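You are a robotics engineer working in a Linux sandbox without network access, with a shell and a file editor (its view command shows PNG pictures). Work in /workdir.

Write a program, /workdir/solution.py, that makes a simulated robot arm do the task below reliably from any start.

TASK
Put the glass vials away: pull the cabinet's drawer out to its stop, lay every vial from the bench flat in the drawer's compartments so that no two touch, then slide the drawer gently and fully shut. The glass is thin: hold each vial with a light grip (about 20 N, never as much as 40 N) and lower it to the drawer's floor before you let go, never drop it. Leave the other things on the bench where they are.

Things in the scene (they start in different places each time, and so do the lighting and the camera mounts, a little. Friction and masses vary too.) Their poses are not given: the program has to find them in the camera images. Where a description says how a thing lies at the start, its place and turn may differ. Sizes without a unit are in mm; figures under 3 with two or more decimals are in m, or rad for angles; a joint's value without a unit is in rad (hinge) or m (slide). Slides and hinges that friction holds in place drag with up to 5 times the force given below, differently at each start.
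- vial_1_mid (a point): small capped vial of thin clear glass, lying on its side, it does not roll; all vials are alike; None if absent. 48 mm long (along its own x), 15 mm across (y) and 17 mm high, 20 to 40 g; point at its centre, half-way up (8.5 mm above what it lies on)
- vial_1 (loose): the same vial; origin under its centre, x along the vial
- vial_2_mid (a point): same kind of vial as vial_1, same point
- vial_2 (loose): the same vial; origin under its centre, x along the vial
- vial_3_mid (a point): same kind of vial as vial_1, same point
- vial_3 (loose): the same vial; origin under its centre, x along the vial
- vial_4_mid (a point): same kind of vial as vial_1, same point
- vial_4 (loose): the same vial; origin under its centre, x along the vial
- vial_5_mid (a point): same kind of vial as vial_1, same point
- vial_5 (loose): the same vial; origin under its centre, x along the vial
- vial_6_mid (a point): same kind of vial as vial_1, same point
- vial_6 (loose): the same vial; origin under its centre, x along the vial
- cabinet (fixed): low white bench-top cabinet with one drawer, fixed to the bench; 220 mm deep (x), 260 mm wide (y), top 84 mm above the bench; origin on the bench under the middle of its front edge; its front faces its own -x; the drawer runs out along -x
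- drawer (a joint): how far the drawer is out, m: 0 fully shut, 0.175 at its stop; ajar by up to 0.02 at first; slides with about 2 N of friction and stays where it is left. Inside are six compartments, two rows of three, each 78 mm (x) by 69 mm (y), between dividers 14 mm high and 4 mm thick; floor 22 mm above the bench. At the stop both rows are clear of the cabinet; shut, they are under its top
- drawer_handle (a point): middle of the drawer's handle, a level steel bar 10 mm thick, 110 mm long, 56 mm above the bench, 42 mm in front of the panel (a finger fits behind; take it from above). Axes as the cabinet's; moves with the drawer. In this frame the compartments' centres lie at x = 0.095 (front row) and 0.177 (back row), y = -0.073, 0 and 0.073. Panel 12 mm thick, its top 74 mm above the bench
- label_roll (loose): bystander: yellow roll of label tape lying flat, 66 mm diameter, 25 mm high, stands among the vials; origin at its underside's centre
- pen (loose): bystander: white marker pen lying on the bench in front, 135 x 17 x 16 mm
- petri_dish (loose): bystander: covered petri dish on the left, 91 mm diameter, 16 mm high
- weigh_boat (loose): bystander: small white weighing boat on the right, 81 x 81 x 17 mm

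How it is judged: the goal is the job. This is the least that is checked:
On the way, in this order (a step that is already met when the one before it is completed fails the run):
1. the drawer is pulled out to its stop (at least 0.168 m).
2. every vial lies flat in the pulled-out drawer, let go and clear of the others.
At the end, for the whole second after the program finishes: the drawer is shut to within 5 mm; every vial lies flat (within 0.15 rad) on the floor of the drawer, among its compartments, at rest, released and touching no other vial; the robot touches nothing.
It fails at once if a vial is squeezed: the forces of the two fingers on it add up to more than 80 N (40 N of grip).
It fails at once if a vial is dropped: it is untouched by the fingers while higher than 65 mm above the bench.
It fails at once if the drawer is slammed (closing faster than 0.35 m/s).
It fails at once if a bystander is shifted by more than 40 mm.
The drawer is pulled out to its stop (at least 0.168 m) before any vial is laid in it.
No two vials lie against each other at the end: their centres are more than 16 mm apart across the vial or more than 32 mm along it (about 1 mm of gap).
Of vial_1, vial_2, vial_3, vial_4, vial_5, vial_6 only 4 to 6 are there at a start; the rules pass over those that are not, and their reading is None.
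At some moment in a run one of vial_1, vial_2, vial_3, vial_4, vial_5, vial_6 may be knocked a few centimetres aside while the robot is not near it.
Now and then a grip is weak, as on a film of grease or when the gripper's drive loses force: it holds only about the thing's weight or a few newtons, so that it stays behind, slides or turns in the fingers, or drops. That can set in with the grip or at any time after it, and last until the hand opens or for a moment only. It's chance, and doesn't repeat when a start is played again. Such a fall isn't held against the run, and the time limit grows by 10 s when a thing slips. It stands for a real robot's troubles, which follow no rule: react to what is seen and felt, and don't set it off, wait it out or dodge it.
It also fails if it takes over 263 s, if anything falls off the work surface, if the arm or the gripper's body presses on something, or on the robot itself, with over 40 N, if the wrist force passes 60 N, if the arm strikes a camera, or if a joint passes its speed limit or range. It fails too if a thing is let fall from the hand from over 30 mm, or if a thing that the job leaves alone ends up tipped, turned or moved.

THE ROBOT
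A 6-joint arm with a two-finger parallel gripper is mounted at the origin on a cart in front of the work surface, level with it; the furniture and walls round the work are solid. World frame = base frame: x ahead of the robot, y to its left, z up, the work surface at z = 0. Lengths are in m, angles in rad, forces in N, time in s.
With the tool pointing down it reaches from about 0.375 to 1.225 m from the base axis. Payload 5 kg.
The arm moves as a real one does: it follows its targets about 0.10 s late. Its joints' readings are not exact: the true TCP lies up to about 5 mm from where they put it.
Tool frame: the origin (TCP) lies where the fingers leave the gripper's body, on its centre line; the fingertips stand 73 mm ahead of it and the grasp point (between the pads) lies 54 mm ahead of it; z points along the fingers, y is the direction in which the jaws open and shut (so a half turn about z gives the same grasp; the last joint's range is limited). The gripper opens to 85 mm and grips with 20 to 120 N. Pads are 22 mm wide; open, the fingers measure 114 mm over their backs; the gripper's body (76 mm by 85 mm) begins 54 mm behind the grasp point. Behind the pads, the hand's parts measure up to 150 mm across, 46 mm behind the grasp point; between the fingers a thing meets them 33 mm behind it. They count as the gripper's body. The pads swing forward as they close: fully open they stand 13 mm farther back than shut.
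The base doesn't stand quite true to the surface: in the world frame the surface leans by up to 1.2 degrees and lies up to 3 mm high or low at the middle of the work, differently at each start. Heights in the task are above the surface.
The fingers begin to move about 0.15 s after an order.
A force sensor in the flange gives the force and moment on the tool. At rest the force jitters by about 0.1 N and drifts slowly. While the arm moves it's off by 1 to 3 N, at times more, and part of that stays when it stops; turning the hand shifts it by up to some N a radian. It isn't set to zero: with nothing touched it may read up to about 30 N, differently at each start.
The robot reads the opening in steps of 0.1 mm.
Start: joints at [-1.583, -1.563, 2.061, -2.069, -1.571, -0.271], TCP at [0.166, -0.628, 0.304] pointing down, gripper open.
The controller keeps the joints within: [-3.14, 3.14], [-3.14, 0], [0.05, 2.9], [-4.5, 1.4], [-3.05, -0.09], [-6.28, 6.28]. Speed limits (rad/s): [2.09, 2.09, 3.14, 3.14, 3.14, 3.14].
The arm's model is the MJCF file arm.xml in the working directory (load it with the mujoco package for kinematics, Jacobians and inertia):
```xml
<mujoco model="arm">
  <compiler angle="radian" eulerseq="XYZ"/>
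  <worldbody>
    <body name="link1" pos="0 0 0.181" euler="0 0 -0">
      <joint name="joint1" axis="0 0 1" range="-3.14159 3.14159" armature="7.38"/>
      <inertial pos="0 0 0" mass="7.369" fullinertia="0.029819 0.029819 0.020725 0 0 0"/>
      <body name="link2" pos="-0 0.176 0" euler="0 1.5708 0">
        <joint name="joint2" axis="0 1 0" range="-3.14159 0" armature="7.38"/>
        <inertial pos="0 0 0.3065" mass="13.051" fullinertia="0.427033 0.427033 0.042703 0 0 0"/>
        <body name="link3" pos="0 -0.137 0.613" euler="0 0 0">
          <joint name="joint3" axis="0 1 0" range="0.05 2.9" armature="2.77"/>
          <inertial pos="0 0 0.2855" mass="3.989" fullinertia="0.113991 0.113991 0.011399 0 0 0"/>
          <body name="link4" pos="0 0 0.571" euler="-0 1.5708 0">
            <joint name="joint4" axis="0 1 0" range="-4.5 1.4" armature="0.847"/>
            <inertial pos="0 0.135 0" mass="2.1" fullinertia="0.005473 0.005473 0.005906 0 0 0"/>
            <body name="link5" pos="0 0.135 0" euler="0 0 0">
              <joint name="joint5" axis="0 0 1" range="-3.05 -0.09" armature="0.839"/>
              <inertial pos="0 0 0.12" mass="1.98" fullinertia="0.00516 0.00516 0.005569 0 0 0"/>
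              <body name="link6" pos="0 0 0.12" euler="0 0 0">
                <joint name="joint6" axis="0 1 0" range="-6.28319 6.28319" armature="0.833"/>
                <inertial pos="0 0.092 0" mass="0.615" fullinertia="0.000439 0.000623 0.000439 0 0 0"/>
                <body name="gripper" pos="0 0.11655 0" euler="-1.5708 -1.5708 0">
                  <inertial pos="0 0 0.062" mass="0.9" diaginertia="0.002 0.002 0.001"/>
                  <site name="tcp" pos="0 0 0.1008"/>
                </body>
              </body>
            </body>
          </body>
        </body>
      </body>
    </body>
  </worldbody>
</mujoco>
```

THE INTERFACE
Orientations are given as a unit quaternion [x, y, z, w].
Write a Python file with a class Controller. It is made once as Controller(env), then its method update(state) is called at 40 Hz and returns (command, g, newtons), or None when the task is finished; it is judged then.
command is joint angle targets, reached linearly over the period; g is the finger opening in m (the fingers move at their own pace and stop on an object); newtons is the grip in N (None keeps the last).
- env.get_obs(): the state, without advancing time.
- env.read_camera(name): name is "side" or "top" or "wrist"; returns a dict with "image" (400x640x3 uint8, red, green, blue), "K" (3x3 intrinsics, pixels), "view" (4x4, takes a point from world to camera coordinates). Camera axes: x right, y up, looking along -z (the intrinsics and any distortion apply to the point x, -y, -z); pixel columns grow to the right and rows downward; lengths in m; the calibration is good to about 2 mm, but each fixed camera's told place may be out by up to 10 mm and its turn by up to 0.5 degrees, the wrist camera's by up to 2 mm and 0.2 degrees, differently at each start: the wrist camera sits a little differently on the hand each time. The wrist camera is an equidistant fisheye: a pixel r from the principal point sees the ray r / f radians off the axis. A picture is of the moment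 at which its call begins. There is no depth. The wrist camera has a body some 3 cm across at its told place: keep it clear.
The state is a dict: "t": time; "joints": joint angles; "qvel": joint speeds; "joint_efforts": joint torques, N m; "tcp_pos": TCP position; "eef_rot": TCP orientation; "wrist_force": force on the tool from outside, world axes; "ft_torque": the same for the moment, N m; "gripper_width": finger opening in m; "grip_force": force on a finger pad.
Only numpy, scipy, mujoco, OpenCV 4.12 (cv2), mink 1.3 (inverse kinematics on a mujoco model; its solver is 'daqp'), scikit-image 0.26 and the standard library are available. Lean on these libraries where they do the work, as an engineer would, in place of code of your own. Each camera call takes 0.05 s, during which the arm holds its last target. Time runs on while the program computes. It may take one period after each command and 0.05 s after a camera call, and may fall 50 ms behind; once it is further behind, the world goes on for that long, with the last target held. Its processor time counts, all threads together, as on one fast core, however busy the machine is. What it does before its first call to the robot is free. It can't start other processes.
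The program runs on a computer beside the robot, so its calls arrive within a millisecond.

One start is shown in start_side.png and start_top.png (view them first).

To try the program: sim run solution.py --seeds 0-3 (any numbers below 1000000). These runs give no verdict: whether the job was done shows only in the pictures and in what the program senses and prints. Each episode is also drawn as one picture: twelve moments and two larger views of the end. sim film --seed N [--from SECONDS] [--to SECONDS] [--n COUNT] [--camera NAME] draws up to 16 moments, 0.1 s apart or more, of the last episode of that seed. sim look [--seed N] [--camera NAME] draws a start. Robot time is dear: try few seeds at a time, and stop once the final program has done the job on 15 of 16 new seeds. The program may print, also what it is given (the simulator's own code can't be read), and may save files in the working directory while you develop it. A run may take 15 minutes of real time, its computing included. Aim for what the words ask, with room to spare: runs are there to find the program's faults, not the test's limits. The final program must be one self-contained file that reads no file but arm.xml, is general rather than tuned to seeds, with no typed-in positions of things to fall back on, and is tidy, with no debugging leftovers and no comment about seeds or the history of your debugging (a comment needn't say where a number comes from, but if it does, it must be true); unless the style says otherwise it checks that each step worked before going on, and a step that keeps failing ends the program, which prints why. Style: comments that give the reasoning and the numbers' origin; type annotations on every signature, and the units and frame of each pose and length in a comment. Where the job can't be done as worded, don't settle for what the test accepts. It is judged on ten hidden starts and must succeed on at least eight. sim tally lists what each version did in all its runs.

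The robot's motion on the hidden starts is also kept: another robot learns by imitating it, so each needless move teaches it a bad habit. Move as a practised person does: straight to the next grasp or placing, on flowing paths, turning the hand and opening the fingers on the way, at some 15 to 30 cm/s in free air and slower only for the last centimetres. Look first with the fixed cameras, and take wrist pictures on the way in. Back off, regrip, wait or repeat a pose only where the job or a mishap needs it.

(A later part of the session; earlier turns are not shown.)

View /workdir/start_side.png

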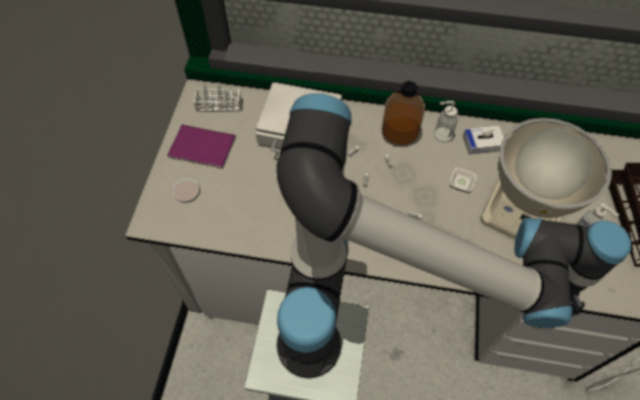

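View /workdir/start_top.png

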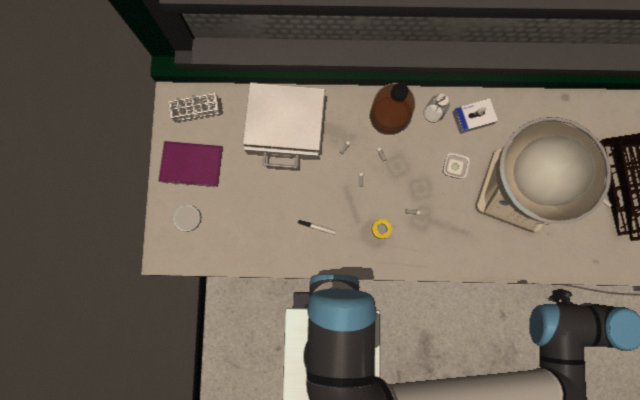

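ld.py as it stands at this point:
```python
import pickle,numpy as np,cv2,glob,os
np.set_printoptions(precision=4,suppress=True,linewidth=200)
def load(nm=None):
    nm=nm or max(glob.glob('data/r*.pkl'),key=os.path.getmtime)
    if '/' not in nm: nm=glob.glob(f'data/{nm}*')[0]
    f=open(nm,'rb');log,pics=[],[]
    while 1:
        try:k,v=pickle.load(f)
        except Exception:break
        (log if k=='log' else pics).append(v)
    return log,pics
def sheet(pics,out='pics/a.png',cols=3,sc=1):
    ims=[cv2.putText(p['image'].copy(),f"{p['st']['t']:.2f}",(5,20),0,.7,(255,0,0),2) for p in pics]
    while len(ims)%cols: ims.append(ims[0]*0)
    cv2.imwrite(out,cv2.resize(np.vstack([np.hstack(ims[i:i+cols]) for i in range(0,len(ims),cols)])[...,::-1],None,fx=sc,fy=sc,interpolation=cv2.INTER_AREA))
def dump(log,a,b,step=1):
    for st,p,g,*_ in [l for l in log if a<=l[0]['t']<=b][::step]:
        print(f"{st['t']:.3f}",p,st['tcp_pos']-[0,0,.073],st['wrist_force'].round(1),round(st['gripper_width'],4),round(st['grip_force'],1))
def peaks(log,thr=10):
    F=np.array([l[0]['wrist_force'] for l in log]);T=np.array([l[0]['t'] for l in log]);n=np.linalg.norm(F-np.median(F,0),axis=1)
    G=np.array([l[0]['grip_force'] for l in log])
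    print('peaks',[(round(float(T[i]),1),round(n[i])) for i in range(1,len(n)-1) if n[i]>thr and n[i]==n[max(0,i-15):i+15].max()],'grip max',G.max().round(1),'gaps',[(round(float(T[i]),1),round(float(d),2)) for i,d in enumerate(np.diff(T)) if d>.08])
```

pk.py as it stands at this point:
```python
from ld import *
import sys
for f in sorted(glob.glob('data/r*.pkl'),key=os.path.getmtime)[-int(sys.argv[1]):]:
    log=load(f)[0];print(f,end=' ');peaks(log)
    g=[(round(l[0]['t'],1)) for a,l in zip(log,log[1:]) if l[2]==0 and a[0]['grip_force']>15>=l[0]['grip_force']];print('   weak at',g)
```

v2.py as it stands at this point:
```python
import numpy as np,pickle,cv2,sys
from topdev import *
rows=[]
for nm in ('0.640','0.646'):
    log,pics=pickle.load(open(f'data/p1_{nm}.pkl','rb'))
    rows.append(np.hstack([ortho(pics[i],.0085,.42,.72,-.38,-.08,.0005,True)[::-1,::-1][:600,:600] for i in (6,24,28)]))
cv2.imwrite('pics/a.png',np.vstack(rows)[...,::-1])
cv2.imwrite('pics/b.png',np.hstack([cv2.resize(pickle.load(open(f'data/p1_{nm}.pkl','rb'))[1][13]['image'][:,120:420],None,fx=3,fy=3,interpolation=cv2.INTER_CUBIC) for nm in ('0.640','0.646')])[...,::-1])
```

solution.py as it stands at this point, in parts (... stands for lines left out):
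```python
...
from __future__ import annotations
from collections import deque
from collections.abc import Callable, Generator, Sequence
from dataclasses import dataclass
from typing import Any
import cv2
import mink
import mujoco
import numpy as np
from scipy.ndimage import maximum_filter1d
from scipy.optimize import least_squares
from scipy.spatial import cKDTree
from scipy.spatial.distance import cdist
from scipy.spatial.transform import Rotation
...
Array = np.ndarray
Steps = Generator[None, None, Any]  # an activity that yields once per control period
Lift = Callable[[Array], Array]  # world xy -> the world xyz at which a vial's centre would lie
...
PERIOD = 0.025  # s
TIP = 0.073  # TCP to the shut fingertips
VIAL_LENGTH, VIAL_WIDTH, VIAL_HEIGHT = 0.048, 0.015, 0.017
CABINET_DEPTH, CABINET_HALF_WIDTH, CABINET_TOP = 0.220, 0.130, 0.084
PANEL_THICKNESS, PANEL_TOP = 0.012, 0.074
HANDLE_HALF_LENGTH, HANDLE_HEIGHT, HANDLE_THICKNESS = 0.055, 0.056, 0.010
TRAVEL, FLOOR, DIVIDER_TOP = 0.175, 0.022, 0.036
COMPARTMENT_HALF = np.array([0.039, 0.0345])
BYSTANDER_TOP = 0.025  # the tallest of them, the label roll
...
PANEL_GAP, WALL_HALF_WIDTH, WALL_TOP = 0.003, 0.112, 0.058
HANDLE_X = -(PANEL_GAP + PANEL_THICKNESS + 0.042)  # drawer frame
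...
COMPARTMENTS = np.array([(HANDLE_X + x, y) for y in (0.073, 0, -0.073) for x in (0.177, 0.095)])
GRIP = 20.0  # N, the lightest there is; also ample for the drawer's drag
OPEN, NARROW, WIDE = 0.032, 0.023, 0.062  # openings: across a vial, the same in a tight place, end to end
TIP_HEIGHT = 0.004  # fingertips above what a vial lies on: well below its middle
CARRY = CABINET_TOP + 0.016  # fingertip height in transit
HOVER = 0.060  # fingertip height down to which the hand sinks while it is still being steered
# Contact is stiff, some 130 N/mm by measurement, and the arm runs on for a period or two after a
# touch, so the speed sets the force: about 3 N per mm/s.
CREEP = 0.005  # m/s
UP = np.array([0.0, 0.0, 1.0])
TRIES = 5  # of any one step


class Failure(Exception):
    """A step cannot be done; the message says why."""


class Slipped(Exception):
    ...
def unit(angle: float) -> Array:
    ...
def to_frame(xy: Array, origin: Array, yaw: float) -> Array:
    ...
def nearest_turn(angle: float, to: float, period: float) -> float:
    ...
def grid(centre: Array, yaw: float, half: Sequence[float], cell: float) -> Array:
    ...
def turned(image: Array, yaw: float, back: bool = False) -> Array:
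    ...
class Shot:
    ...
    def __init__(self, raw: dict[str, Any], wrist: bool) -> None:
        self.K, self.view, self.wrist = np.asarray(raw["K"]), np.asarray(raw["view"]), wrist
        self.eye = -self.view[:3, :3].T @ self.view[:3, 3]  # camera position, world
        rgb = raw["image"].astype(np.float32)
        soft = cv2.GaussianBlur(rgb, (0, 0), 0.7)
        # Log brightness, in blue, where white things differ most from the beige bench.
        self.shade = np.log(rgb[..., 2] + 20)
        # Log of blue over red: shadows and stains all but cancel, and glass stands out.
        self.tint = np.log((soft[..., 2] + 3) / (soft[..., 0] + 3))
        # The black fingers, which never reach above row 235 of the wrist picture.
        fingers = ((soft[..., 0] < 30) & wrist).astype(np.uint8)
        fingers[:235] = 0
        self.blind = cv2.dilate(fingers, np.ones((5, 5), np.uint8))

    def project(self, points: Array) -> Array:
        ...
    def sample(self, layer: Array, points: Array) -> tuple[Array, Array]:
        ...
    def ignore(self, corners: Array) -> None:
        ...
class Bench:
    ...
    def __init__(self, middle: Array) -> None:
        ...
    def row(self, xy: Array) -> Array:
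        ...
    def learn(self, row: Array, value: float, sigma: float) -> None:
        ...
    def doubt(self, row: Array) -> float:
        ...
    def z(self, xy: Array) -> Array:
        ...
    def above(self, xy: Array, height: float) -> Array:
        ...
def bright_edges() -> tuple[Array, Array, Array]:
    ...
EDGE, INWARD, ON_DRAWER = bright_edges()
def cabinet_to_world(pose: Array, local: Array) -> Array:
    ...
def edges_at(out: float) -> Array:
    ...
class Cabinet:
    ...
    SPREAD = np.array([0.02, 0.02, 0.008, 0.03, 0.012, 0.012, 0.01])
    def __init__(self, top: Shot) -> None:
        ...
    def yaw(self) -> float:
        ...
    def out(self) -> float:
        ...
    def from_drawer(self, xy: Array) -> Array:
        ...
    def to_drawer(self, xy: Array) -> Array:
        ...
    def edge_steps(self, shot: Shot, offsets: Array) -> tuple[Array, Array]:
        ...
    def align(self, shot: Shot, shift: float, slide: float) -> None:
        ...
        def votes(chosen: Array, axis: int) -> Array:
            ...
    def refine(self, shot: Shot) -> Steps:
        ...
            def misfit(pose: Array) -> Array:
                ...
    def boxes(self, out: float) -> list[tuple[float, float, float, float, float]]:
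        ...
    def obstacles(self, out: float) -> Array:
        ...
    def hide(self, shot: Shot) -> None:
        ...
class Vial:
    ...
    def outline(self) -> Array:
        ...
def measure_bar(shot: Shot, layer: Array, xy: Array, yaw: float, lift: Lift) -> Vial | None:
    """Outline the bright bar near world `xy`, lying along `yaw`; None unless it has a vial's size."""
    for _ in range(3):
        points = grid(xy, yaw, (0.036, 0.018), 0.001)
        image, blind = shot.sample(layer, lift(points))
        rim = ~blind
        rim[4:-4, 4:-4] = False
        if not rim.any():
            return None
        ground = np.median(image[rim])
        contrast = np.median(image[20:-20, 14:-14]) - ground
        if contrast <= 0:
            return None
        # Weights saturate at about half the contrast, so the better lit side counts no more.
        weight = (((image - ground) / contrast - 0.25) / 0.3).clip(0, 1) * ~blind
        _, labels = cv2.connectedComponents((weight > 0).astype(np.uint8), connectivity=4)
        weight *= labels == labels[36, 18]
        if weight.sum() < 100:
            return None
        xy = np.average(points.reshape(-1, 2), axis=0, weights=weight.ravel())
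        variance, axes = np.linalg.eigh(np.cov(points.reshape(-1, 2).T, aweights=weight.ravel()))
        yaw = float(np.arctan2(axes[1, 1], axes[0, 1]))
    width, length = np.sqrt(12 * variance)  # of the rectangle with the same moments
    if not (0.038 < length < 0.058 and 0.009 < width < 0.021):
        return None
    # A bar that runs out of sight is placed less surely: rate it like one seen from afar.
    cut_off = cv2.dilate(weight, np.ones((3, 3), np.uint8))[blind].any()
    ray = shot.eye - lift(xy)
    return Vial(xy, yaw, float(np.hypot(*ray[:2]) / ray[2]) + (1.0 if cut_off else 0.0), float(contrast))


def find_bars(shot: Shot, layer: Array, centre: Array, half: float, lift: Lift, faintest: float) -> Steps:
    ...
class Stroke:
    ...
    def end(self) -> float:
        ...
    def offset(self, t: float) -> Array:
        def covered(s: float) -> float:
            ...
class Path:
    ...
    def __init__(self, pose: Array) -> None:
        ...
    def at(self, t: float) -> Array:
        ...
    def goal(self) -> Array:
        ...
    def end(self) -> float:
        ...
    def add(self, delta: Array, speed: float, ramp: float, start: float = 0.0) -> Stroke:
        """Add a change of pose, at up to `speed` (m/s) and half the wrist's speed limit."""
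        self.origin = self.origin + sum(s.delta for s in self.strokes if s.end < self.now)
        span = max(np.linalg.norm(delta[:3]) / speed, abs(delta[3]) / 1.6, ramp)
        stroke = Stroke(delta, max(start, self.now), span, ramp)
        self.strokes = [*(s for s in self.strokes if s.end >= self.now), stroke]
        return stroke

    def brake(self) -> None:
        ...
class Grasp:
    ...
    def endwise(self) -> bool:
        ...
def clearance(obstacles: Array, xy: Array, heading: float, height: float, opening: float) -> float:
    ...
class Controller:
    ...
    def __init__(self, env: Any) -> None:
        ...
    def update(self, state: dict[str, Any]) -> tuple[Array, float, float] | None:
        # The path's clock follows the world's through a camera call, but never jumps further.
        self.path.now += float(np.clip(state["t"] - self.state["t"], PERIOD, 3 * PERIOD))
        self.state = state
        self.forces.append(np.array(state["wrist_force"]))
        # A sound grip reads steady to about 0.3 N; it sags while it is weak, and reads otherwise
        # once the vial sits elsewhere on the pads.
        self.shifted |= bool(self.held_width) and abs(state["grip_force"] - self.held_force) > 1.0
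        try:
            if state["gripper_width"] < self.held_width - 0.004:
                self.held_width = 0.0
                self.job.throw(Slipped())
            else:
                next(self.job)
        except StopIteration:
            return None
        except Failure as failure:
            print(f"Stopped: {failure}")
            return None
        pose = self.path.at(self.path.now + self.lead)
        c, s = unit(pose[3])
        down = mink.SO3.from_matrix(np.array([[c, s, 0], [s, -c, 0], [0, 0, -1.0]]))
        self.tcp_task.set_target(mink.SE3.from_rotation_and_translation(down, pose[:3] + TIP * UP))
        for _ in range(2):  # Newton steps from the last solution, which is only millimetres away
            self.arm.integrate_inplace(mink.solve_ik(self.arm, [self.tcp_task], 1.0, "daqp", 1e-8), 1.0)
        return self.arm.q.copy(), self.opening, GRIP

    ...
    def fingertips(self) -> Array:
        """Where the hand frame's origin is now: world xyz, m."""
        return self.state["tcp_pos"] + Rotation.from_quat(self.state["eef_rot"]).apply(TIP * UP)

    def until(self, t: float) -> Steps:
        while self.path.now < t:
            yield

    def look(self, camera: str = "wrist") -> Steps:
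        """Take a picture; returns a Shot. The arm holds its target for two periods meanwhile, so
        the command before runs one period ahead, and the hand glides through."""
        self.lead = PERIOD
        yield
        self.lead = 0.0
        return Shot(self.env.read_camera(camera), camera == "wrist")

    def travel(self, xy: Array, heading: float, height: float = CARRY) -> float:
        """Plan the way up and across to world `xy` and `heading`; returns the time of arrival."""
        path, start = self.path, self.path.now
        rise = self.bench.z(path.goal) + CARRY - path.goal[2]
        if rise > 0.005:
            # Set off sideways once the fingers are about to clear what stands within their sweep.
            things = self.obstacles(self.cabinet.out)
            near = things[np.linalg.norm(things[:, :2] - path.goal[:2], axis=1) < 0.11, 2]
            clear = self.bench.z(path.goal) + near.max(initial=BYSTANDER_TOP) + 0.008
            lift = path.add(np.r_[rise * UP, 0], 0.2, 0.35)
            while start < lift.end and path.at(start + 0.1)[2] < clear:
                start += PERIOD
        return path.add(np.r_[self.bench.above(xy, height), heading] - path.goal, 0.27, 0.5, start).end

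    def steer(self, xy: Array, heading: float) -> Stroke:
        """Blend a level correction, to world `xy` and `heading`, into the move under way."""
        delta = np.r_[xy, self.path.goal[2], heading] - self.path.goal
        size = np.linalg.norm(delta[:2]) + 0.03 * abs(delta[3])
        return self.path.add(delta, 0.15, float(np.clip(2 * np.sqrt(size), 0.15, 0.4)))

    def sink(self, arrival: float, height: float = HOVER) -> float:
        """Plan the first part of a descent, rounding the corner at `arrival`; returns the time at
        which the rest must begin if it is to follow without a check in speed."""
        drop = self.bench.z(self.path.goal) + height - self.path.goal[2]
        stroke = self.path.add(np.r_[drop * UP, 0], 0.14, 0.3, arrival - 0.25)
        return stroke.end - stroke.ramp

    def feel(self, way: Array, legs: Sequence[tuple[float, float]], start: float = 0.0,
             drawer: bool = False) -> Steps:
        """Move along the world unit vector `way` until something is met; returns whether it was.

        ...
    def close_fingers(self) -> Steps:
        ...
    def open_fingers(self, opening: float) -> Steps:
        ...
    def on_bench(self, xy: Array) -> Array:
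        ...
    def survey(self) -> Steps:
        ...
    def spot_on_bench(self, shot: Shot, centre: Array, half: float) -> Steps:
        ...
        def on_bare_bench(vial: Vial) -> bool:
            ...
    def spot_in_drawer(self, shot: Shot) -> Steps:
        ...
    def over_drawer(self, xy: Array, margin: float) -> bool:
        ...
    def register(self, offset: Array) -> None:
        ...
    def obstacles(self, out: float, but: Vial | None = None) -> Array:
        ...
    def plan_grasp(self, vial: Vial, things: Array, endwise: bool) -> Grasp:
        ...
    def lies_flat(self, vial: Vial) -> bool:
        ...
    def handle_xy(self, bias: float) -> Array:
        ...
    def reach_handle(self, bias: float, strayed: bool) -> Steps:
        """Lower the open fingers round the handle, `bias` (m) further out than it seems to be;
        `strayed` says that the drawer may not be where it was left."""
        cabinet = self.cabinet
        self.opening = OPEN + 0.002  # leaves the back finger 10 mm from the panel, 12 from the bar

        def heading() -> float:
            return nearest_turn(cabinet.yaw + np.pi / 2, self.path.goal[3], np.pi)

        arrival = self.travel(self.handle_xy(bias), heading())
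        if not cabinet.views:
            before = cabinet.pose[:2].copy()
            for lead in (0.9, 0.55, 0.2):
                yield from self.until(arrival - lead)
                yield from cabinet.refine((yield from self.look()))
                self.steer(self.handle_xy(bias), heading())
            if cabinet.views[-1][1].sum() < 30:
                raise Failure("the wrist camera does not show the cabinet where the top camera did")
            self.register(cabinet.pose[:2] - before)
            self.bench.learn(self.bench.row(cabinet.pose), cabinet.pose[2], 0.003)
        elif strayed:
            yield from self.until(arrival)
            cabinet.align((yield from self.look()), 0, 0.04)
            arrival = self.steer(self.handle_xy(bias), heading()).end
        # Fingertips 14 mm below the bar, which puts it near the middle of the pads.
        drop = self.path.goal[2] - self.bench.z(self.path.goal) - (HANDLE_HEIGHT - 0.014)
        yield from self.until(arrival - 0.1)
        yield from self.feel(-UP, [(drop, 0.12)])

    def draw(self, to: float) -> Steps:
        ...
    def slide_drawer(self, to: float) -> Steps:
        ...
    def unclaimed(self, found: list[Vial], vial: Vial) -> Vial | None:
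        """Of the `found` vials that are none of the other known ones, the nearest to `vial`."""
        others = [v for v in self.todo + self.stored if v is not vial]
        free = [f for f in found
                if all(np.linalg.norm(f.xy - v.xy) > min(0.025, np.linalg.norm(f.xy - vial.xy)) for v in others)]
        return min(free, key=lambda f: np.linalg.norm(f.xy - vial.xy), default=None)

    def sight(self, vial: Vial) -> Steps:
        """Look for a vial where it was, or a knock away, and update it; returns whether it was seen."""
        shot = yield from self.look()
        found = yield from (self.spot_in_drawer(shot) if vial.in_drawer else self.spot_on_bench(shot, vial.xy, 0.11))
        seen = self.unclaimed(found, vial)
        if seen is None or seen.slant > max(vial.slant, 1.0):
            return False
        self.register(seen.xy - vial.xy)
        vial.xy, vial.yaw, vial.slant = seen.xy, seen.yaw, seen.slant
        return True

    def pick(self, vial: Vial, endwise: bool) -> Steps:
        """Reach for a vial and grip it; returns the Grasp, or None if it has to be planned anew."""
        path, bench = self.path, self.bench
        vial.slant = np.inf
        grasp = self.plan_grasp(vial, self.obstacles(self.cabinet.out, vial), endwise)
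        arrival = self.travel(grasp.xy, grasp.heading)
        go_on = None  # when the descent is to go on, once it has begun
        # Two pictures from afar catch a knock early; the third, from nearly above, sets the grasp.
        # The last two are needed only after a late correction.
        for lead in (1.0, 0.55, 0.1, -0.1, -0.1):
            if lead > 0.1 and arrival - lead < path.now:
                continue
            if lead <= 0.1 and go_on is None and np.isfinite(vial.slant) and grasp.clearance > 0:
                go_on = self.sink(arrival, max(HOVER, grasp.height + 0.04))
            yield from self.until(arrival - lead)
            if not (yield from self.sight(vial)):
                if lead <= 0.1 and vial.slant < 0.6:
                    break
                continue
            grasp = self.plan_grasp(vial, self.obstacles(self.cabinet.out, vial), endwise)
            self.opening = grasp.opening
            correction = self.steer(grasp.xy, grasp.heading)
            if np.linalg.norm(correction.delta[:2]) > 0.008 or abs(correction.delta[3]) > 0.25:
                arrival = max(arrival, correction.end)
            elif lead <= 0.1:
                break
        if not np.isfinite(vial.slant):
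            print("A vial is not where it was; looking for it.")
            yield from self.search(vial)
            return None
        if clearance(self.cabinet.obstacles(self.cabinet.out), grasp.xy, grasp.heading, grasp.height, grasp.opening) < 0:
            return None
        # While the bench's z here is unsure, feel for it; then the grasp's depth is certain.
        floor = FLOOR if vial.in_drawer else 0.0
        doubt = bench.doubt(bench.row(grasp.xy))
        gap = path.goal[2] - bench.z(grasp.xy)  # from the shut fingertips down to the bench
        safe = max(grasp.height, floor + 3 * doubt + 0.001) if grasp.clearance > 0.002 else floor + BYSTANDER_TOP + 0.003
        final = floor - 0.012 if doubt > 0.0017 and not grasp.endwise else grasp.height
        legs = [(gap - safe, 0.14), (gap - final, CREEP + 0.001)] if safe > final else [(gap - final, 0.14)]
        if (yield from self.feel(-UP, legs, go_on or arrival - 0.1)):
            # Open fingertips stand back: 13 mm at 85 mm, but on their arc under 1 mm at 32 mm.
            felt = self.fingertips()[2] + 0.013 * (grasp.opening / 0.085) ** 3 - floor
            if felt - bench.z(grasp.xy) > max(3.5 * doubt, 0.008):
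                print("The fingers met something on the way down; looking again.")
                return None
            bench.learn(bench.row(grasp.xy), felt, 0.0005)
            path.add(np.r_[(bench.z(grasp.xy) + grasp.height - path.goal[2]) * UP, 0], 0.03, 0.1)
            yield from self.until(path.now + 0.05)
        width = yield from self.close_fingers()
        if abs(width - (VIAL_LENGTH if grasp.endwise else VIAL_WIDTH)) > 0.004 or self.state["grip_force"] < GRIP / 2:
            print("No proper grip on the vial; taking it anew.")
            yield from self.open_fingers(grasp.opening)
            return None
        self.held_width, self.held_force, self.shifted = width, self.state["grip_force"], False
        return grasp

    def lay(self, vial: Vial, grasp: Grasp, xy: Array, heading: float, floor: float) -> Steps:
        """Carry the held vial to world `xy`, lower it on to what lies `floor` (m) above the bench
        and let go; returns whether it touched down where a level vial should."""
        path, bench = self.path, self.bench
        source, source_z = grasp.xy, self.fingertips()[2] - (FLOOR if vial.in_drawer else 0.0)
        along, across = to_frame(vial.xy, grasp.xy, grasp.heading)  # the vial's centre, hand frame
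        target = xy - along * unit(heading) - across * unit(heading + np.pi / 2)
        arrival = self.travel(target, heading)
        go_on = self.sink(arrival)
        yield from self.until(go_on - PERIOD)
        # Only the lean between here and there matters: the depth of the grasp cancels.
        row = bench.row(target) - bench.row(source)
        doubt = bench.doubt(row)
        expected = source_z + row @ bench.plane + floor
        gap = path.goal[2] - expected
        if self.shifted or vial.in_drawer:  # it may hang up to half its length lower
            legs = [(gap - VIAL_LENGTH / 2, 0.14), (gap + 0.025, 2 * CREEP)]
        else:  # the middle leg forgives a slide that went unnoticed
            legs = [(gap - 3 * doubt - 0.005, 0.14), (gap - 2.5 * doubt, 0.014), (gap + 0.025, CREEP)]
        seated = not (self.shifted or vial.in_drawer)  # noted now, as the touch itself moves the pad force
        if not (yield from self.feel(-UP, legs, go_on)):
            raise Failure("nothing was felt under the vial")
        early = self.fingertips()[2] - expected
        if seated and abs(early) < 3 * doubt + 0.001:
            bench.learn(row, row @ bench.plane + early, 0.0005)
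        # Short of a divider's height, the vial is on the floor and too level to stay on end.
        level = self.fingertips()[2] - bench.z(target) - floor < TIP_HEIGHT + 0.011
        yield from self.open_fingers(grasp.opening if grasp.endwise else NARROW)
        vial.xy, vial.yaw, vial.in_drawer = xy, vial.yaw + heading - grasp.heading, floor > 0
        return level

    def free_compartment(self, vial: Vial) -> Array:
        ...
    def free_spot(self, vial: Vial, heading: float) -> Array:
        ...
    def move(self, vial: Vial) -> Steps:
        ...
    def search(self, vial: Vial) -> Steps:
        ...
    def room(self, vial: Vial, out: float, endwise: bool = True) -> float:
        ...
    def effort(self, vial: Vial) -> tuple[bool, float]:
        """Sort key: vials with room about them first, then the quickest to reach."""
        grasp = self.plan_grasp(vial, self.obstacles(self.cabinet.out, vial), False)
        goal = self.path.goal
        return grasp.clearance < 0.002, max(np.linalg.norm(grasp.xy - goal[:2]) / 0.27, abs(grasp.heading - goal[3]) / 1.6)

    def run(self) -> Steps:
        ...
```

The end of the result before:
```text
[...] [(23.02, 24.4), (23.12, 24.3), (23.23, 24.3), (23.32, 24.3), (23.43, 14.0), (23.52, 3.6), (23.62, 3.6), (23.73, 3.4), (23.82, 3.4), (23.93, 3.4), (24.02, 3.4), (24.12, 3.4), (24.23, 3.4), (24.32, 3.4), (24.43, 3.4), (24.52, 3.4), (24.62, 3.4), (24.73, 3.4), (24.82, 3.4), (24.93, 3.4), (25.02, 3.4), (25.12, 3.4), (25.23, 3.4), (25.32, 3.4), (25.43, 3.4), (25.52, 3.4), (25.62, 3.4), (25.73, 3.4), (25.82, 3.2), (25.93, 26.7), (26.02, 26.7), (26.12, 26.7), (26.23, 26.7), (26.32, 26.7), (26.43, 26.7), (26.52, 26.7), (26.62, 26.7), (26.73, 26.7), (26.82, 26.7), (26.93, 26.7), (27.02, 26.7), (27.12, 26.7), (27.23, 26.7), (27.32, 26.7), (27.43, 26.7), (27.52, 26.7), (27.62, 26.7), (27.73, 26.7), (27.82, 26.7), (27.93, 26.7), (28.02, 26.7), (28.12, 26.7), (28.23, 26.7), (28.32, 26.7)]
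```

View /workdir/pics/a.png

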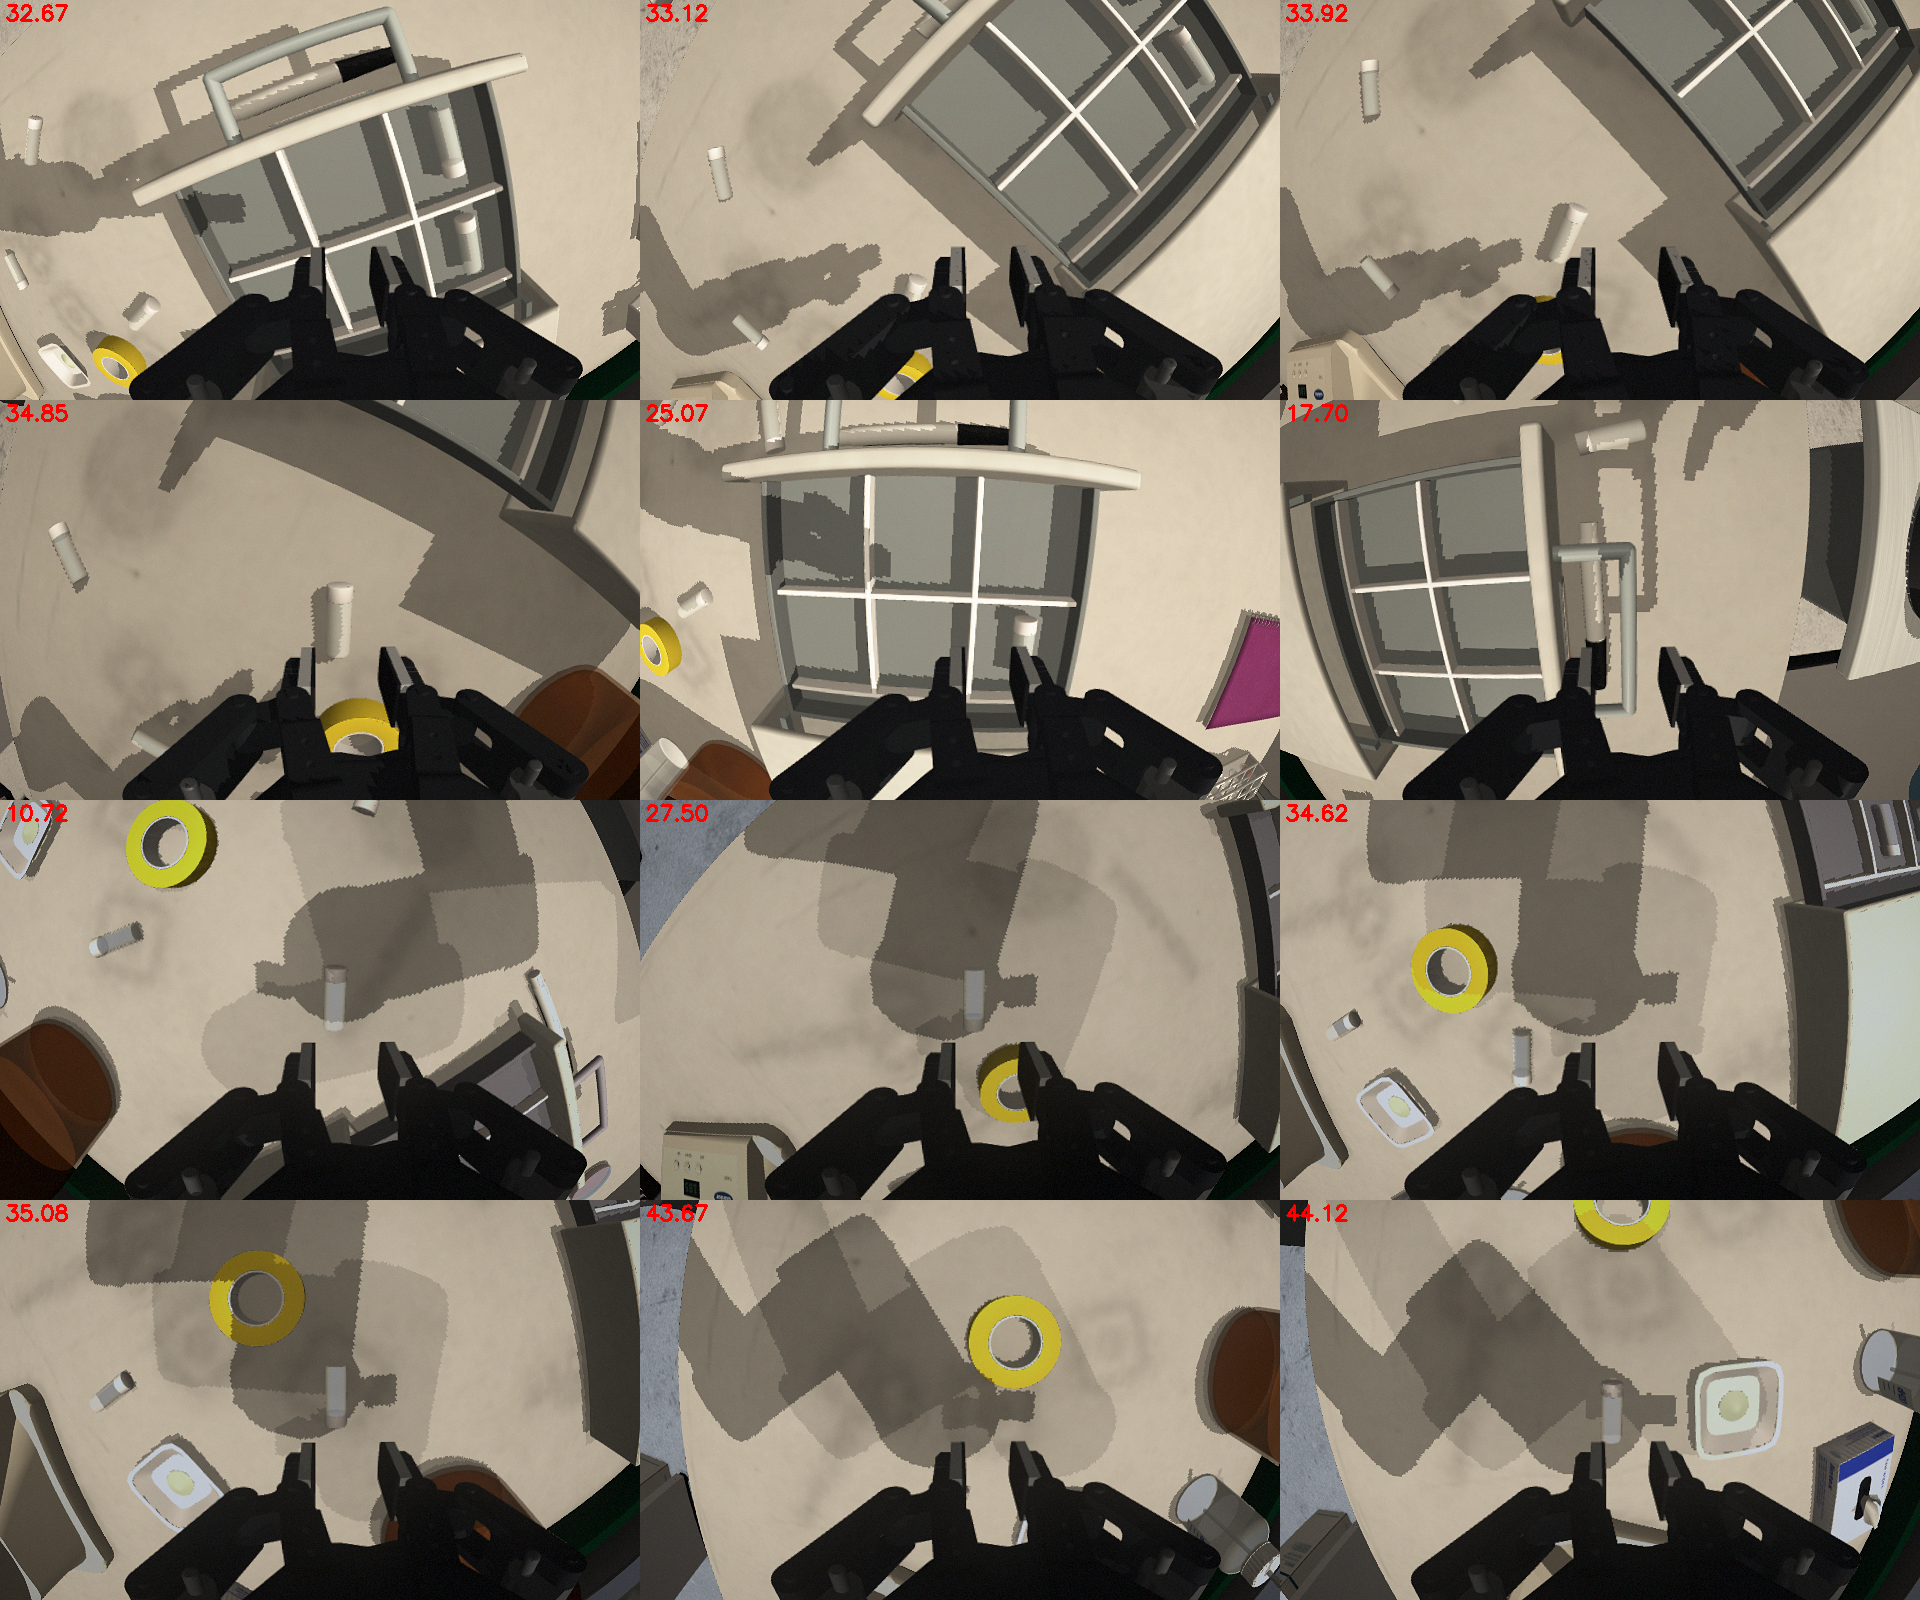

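```bash
cd /workdir; cat > sp.py <<'E'
from ld import *
import sys
def plot(nm,a,b,out='pics/a.png'):
    log,pics=load(nm)
    T=np.array([l[0]['t'] for l in log]);P=np.array([l[0]['tcp_pos'] for l in log]);V=np.diff(P,axis=0)/np.diff(T)[:,None]
    im=np.full((900,1800,3),255,'u1');X=lambda t:((t-a)/(b-a)*1800).astype(int)
    for y in range(0,5): cv2.line(im,(0,440-y*100),(1800,440-y*100),(220,220,220))
    for t in range(int(a),int(b)+1): cv2.putText(im,str(t),(int(X(np.array(t))),460),0,.5,(0,0,0))
    cv2.polylines(im,[np.c_[X(T[1:]),440-np.linalg.norm(V,axis=1)*1000].astype('i4')],0,(0,0,0))
    cv2.polylines(im,[np.c_[X(T),890-(P[:,2]-.073)*2500].astype('i4')],0,(255,0,0))
    cv2.polylines(im,[np.c_[X(T),890-np.array([l[0]['gripper_width'] for l in log])*2500].astype('i4')],0,(0,150,0))
    for p in pics: cv2.circle(im,(int(X(np.array(p['st']['t']))),20),4,(0,0,255),-1)
    cv2.imwrite(out,im)
    return T,V
if __name__=='__main__':
    T,V=plot(sys.argv[1],float(sys.argv[2]),float(sys.argv[3]))
E
python sp.py r24915_325 0 24; python - <<'E'
from ld import *
log,pics=load('r24915_325')
for l in log:
    if 37.8<l[0]['t']<38.3: print(round(l[0]['t'],3),l[0]['qvel'][0].round(3),l[1][1].round(4),l[0]['tcp_pos'][1].round(4),l[0]['wrist_force'].round(1))
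E
```

View /workdir/pics/a.png

```text
37.825 -0.418 -0.0612 -0.0306 [ 2.8 -6.  -1.7]
37.85 -0.415 -0.0679 -0.0373 [ 3.3 -6.4 -0.7]
37.875 -0.412 -0.0746 -0.044 [ 3.3 -6.2 -1.5]
37.9 -0.41 -0.0813 -0.0507 [ 3.8 -5.6 -0.5]
37.925 -0.407 -0.088 -0.0575 [ 4.2 -5.  -1.2]
37.95 -0.409 -0.0948 -0.0642 [ 3.3 -4.7 -0.3]
38.025 -0.29 -0.1153 -0.0852 [  4.  -10.5  -0.8]
38.05 -0.204 -0.1225 -0.0893 [ 3.6 -7.5 -0.7]
38.075 -0.357 -0.13 -0.094 [ 2.3  4.2 -1.3]
38.1 -0.447 -0.1376 -0.1009 [ 2.2 -3.7 -1.1]
38.125 -0.463 -0.1455 -0.1089 [ 2.6 -6.2 -0.7]
38.15 -0.455 -0.1534 -0.117 [ 3.1 -6.5 -1.3]
38.175 -0.448 -0.1614 -0.1251 [ 2.5 -6.1 -1.6]
38.2 -0.443 -0.1693 -0.1331 [ 2.6 -5.6 -1.3]
38.225 -0.438 -0.177 -0.1411 [ 3.  -6.9 -1.6]
38.25 -0.433 -0.1846 -0.149 [ 3.1 -6.2  0.1]
38.275 -0.425 -0.1918 -0.157 [ 3.7 -6.8 -1.2]
```

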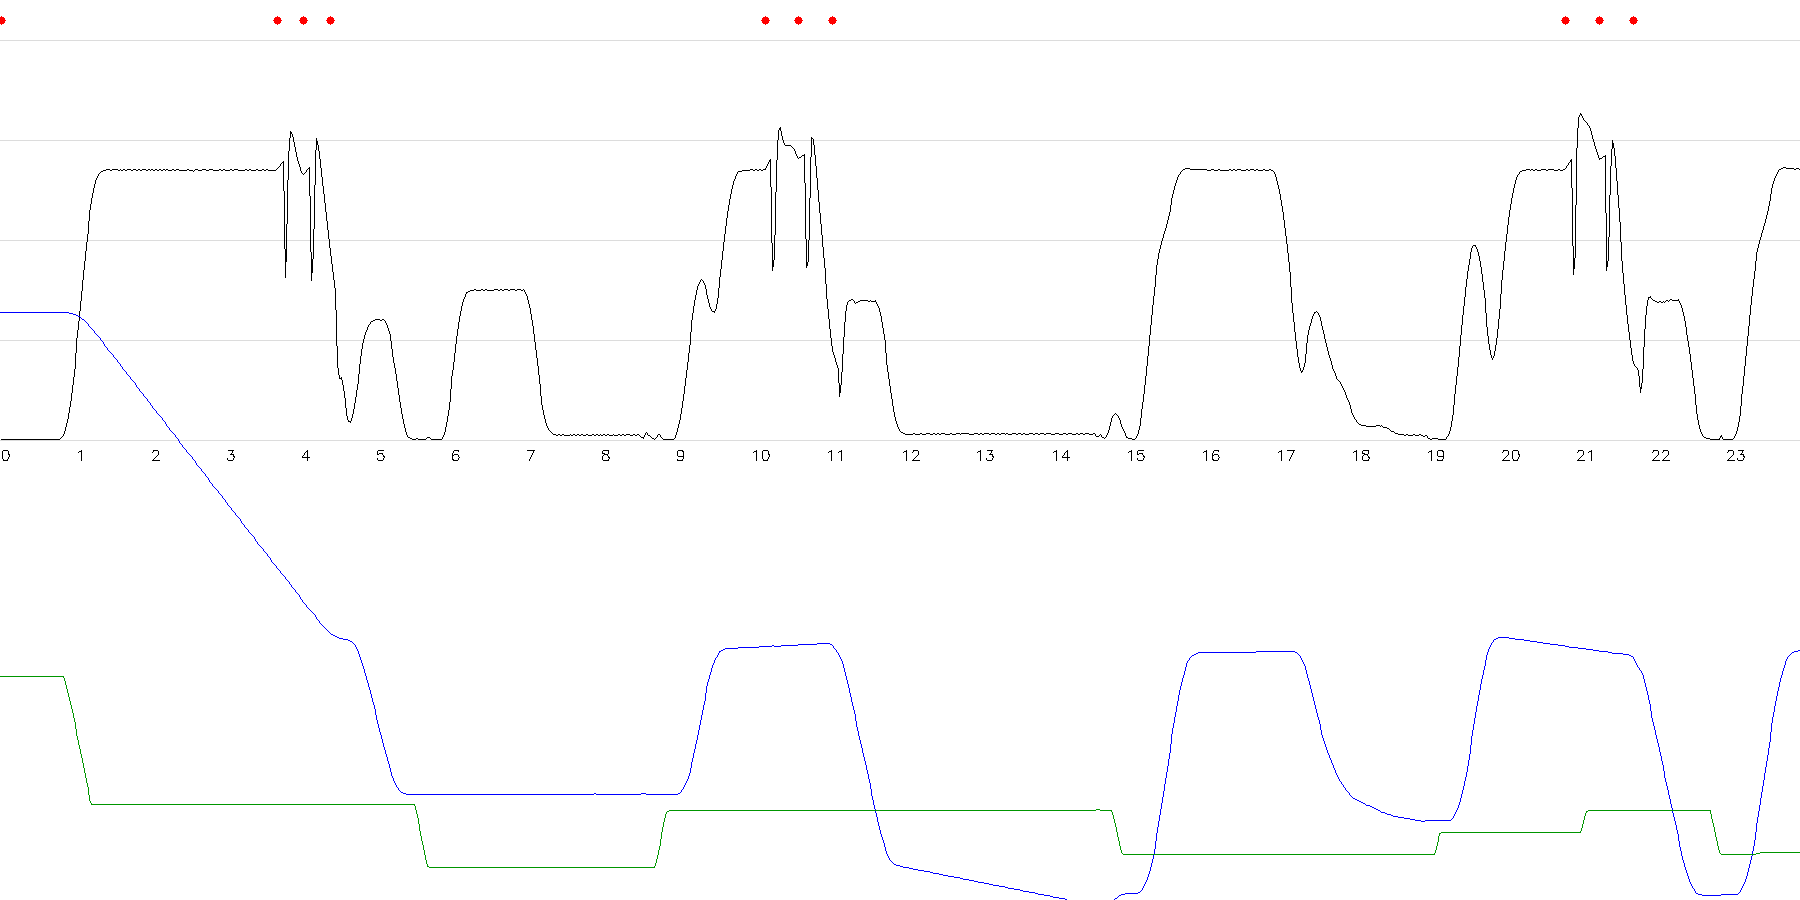

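```bash
cd /workdir; python - <<'E'
s=open('solution.py').read()
def rep(a,b):
    global s
    assert s.count(a)==1,(s.count(a),a)
    s=s.replace(a,b)
def between(a,b,new):
    global s
    i=s.index(a);j=s.index(b,i);s=s[:i]+new+s[j:]
between("        # The path's clock follows","        self.state = state\n","        self.path.now += PERIOD\n")
between("    def look(self","    def steer(",'''    def look(self, camera: str = "wrist") -> Steps:
        """Take a picture; returns a Shot. The arm holds its target for two periods meanwhile, so
        the command before runs one period ahead, and the hand glides through."""
        self.lead = PERIOD
        yield
        self.lead = 0.0
        shot = Shot(self.env.read_camera(camera), camera == "wrist")
        self.path.now += 2 * PERIOD
        # The pads' grey sides could pass for glass: blank them out (tool frame, 2 mm to spare).
        inner = self.state["gripper_width"] / 2 - 0.002
        for side in (-1, 1):
            pad = np.mgrid[-0.013:0.013:2j, side * inner:side * (inner + 0.012):2j, 0.03:TIP + 0.002:2j]
            shot.ignore(self.state["tcp_pos"] + Rotation.from_quat(self.state["eef_rot"]).apply(pad.reshape(3, -1).T))
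        return shot

    def travel(self, xy: Array, heading: float, height: float = CARRY) -> float:
        """Plan the way up and across to world `xy` and `heading`; returns the time of arrival."""
        path, start = self.path, self.path.now
        here = path.goal
        rise = self.bench.z(here) + CARRY - here[2]
        if rise > 0.005:
            # Set off sideways once the fingers are about to clear whatever stands beside the first
            # 6 cm of the way; by then the lift is complete.
            things = self.obstacles(self.cabinet.out)
            course = np.arctan2(*(xy - here[:2])[::-1])
            sweep = here[:2] + np.outer([0, 0.03, 0.06], unit(course))
            beside = things[cdist(things[:, :2], sweep).min(1) < 0.047, 2]
            clear = self.bench.z(here) + beside.max(initial=BYSTANDER_TOP) + 0.008
            lift = path.add(np.r_[rise * UP, 0], 0.2, 0.35)
            while start < lift.end and path.at(start + 0.1)[2] < clear:
                start += PERIOD
        return path.add(np.r_[self.bench.above(xy, height), heading] - path.goal, SPEED, 0.5, start).end

''')
between("    def sink(","    def feel(",'''    def sink(self, arrival: float, height: float) -> float:
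        """Plan the first part of a descent, to `height` (m), so that it rounds the corner at
        `arrival`; returns the time at which the rest must begin to follow on without a check."""
        drop = self.path.goal[2] - self.bench.z(self.path.goal) - height
        # In the last 0.4 s of a level move 4 cm are left; this descent takes 2 cm of height in them.
        stroke = self.path.add(np.r_[-drop * UP, 0], max(abs(drop), 0.001) / 0.45, 0.3, arrival - 0.4)
        return stroke.end - stroke.ramp

''')
rep("go_on = self.sink(arrival)\n","go_on = self.sink(arrival, HOVER)\n")
rep("CREEP = 0.005  # m/s\n","CREEP = 0.005  # m/s\nSPEED, TURN_RATE = 0.27, 1.6  # in free air: m/s, and rad/s (half the wrist's limit)\n")
rep("abs(delta[3]) / 1.6, ramp)","abs(delta[3]) / TURN_RATE, ramp)")
rep("/ 0.27, abs(grasp.heading - goal[3]) / 1.6)","/ SPEED, abs(grasp.heading - goal[3]) / TURN_RATE)")
rep('''at up to `speed` (m/s) and half the wrist's speed limit."""''','''at up to `speed` (m/s), from time `start` or else now."""''')
between("        if not cabinet.views:\n            before","    def draw(",'''        go_on = arrival - 0.25
        if not cabinet.views:
            before = cabinet.pose[:2].copy()
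            go_on = self.sink(arrival, CABINET_TOP)
            for lead in (0.9, 0.55, 0.2):
                yield from self.until(arrival - lead)
                yield from cabinet.refine((yield from self.look()))
                self.steer(self.handle_xy(bias), heading())
            if cabinet.views[-1][1].sum() < 30:
                raise Failure("the wrist camera does not show the cabinet where the top camera did")
            self.register(cabinet.pose[:2] - before)
            # Against touch the fit reads 3 to 6 mm low; the rounded edges make the top look small.
            self.bench.learn(self.bench.row(cabinet.pose), cabinet.pose[2] + 0.0045, 0.002)
        elif strayed:
            yield from self.until(arrival)
            cabinet.align((yield from self.look()), 0, 0.04)
            go_on = self.steer(self.handle_xy(bias), heading()).end
        # Fingertips 16 mm below the bar, which puts it near the middle of the pads.
        drop = self.path.goal[2] - self.bench.z(self.path.goal) - (HANDLE_HEIGHT - 0.016)
        yield from self.until(go_on - PERIOD)
        yield from self.feel(-UP, [(drop, 0.12)])

''')
rep('''        self.register(seen.xy - vial.xy)
        vial.xy, vial.yaw, vial.slant = seen.xy, seen.yaw, seen.slant
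''','''        self.register(seen.xy - vial.xy)
        # Seen from afar and in passing, a vial is misplaced by up to 12 mm: follow only a real move.
        if not passing or np.linalg.norm(seen.xy - vial.xy) > 0.012 * min(seen.slant, 1.0):
            vial.xy = seen.xy
        if seen.slant < 0.7 or abs(nearest_turn(seen.yaw - vial.yaw, 0, np.pi)) > 0.2:
            vial.yaw = seen.yaw
        vial.slant = seen.slant
''')
rep("def sight(self, vial: Vial)","def sight(self, vial: Vial, passing: bool)")
rep("self.sight(vial))","self.sight(vial, passing=lead > 0.1))")
rep('''        # The black fingers,''','''        # Log of red over green, in which the warm white cap shows even where no blue light falls.
        self.warmth = np.log((soft[..., 0] + 3) / (soft[..., 1] + 3))
        # The black fingers,''')
rep('''    # A bar that runs out of sight''','''    if length < 0.043:
        # In deep shade the cap can drop out of the outline: it lies beyond the warmer end.
        warmth, _ = shot.sample(shot.warmth, lift(grid(xy, yaw, (length / 2 + 0.008, 0.004), 0.001)))
        xy = xy + np.sign(warmth[-7:].mean() - warmth[:7].mean()) * (VIAL_LENGTH - length) / 2 * unit(yaw)
    # A bar that runs out of sight''')
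rep("if not (0.038 < length","if not (0.035 < length")
open('solution.py','w').write(s)
r=open('rec.txt').read()
r=r.replace("def sight(s, v):","def sight(s, v, passing):").replace("super().sight(v)","super().sight(v, passing)")
r+='''    def search(s, v):
        r = yield from super().search(v)
        print(f"  {s.state['t']:.1f} found", s.cabinet.to_drawer(v.xy), round(v.yaw - s.cabinet.yaw, 2), 'in' if v.in_drawer else 'bench', 'stored' if v in s.stored else '')
'''
open('rec.txt','w').write(r)
open('drop.txt','w').write('''
_Rec = Controller
class Controller(_Rec):
    _when = DROPS
    _t = -9
    _arm = None
    def lay(s, v, g, xy, h, floor):
        s._arm = s._when.pop(0) if s._when and floor and not hasattr(v, 'dropped') else None
        v.dropped = 1; s._xy = xy
        return (yield from super().lay(v, g, xy, h, floor))
    def update(s, st):
        r = super().update(st)
        if s._arm and s.held_width and np.linalg.norm(s.fingertips()[:2] - s._xy) < s._arm:
            s._arm = None; s._t = st['t']; print('  INJECT', st['t'])
        if r and st['t'] < s._t + 0.15: return r[0], 0.019, r[2]
        return r
''')
E
cat > cap.py <<'E'
from ld import *
import solution as S
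def run(g):
    try:
        while 1: next(g)
    except StopIteration as e: return e.value
ims=[]
for nm in ('r24915_326','r24915_325','r24737'):
    log,pics=load(nm)
    for p in pics:
        if p['name']!='wrist':continue
        t=p['st']['t'];nx=[l for l in log if t<l[0]['t']<t+4.5 and l[0]['grip_force']>20 and l[0]['gripper_width']>.013]
        if not nx or np.linalg.norm(nx[0][0]['tcp_pos'][:2]-p['st']['tcp_pos'][:2])>.03: continue
        c=nx[0][0]['tcp_pos'];lift=lambda xy:np.concatenate([xy,0*xy[...,:1]+c[2]-.073+.0045],-1)
        s=S.Shot(p,True);v=run(S.find_bars(s,s.tint,c[:2],.06,lift,.015))
        if v: v=v[0];im=s.sample(p['image'],lift(S.grid(v.xy,v.yaw,(.036,.018),.0004)))[0];im[[30,150],::3]=(255,0,0);ims.append(im)
cv2.imwrite('pics/a.png',np.hstack(ims)[...,::-1])
E
python cap.py
cat > god.sh <<'E'
(cat solution.py rec.txt; sed "s/DROPS/$2/" drop.txt) > dev.py; sim run dev.py --seeds $1
E
sh god.sh 6 "[0.2,0.16,0.13,0.11,0.09,0.07]" | grep -v sight; python pk.py 1
```

View /workdir/pics/a.png

```text
seed 6: ran (63.63 s)
  peaks (forces smoothed over 0.04 s; joint_speed as a share of its limit): {'wrist_N': 14.54, 'joint_speed': 0.73}
  printed:
    data/r25186_450.pkl
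      3.5-6.5 feel empty True h=-0.7 legs [48.4 72. ] plane [0. 0. 0.]  
      6.8 grip 0.0143 25.0
      8.1-9.9 feel held True h=3.2 legs [48.9 54.3 81. ] plane [-0. -0. -0.]  
      11.7-12.4 feel empty False h=40.5 legs [44.] plane [-0.     -0.0016  0.0091]  
      12.8 grip 0.0091 26.7
      12.8-15.2 feel drawer True h=42.0 legs [149.5 164.5] plane [-0.     -0.0016  0.0091] out -0.1720 [ 0.6913  0.0355 -0.0033 -0.0161 -0.0191  0.0049  0.0185]
      17.1-18.2 feel empty False h=4.5 legs [96.] plane [ 0.0003 -0.0098  0.0094]  
      18.5 grip 0.0143 23.5
      20.4-22.2 feel held True h=28.1 legs [23.4 29.3 58.9] plane [ 0.0003 -0.0098  0.0094]  
      24.3-25.1 feel empty False h=4.6 legs [55.9] plane [ 0.0002 -0.0091  0.0169]  
      25.5 grip 0.0144 24.0
      INJECT 26.725
    The vial slipped out of the fingers; going back for it.
      28.6 found [0.0212 0.0274] 0.86 in 
      30.1-31.0 feel empty False h=4.3 legs [55.9] plane [ 0.0002 -0.0091  0.0169]  
      31.3 grip 0.0143 24.4
      INJECT 32.5
    The vial slipped out of the fingers; going back for it.
      35.0 found [-0.0322  0.0741] -3.01 bench 
      37.9-38.8 feel empty True h=4.6 legs [55.4 55.9] plane [ 0.0002 -0.0091  0.0169]  
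      39.2 grip 0.0143 24.6
      INJECT 41.125
    The vial slipped out of the fingers; going back for it.
      43.9 found [-0.1143 -0.0102] 2.02 bench 
      52.4-53.1 feel empty False h=38.3 legs [35.7] plane [ 0.0016 -0.0245  0.0151]  
      53.5 grip 0.0000 0.0
    No proper grip on the vial; taking it anew.
      55.2-55.9 feel empty False h=38.3 legs [40.] plane [ 0.0016 -0.0245  0.0151]  
      56.3 grip 0.0000 0.0
    No proper grip on the vial; taking it anew.
      58.1-58.8 feel empty False h=38.3 legs [40.] plane [ 0.0016 -0.0245  0.0151]  
      59.2 grip 0.0000 0.0
    No proper grip on the vial; taking it anew.
      61.0-61.6 feel empty False h=38.3 legs [40.] plane [ 0.0016 -0.0245  0.0151]  
      62.0 grip 0.0000 0.0
    No proper grip on the vial; taking it anew.
    Stopped: a vial could not be put away in several tries
seed 6 drawn, picture: /workdir/pics/film_18_6.png
1 run
data/r25186_450.pkl peaks [(6.5, 17), (13.8, 12), (15.2, 17), (38.8, 22)] grip max 27.9 gaps []
   weak at [26.9, 32.7, 41.3]
```

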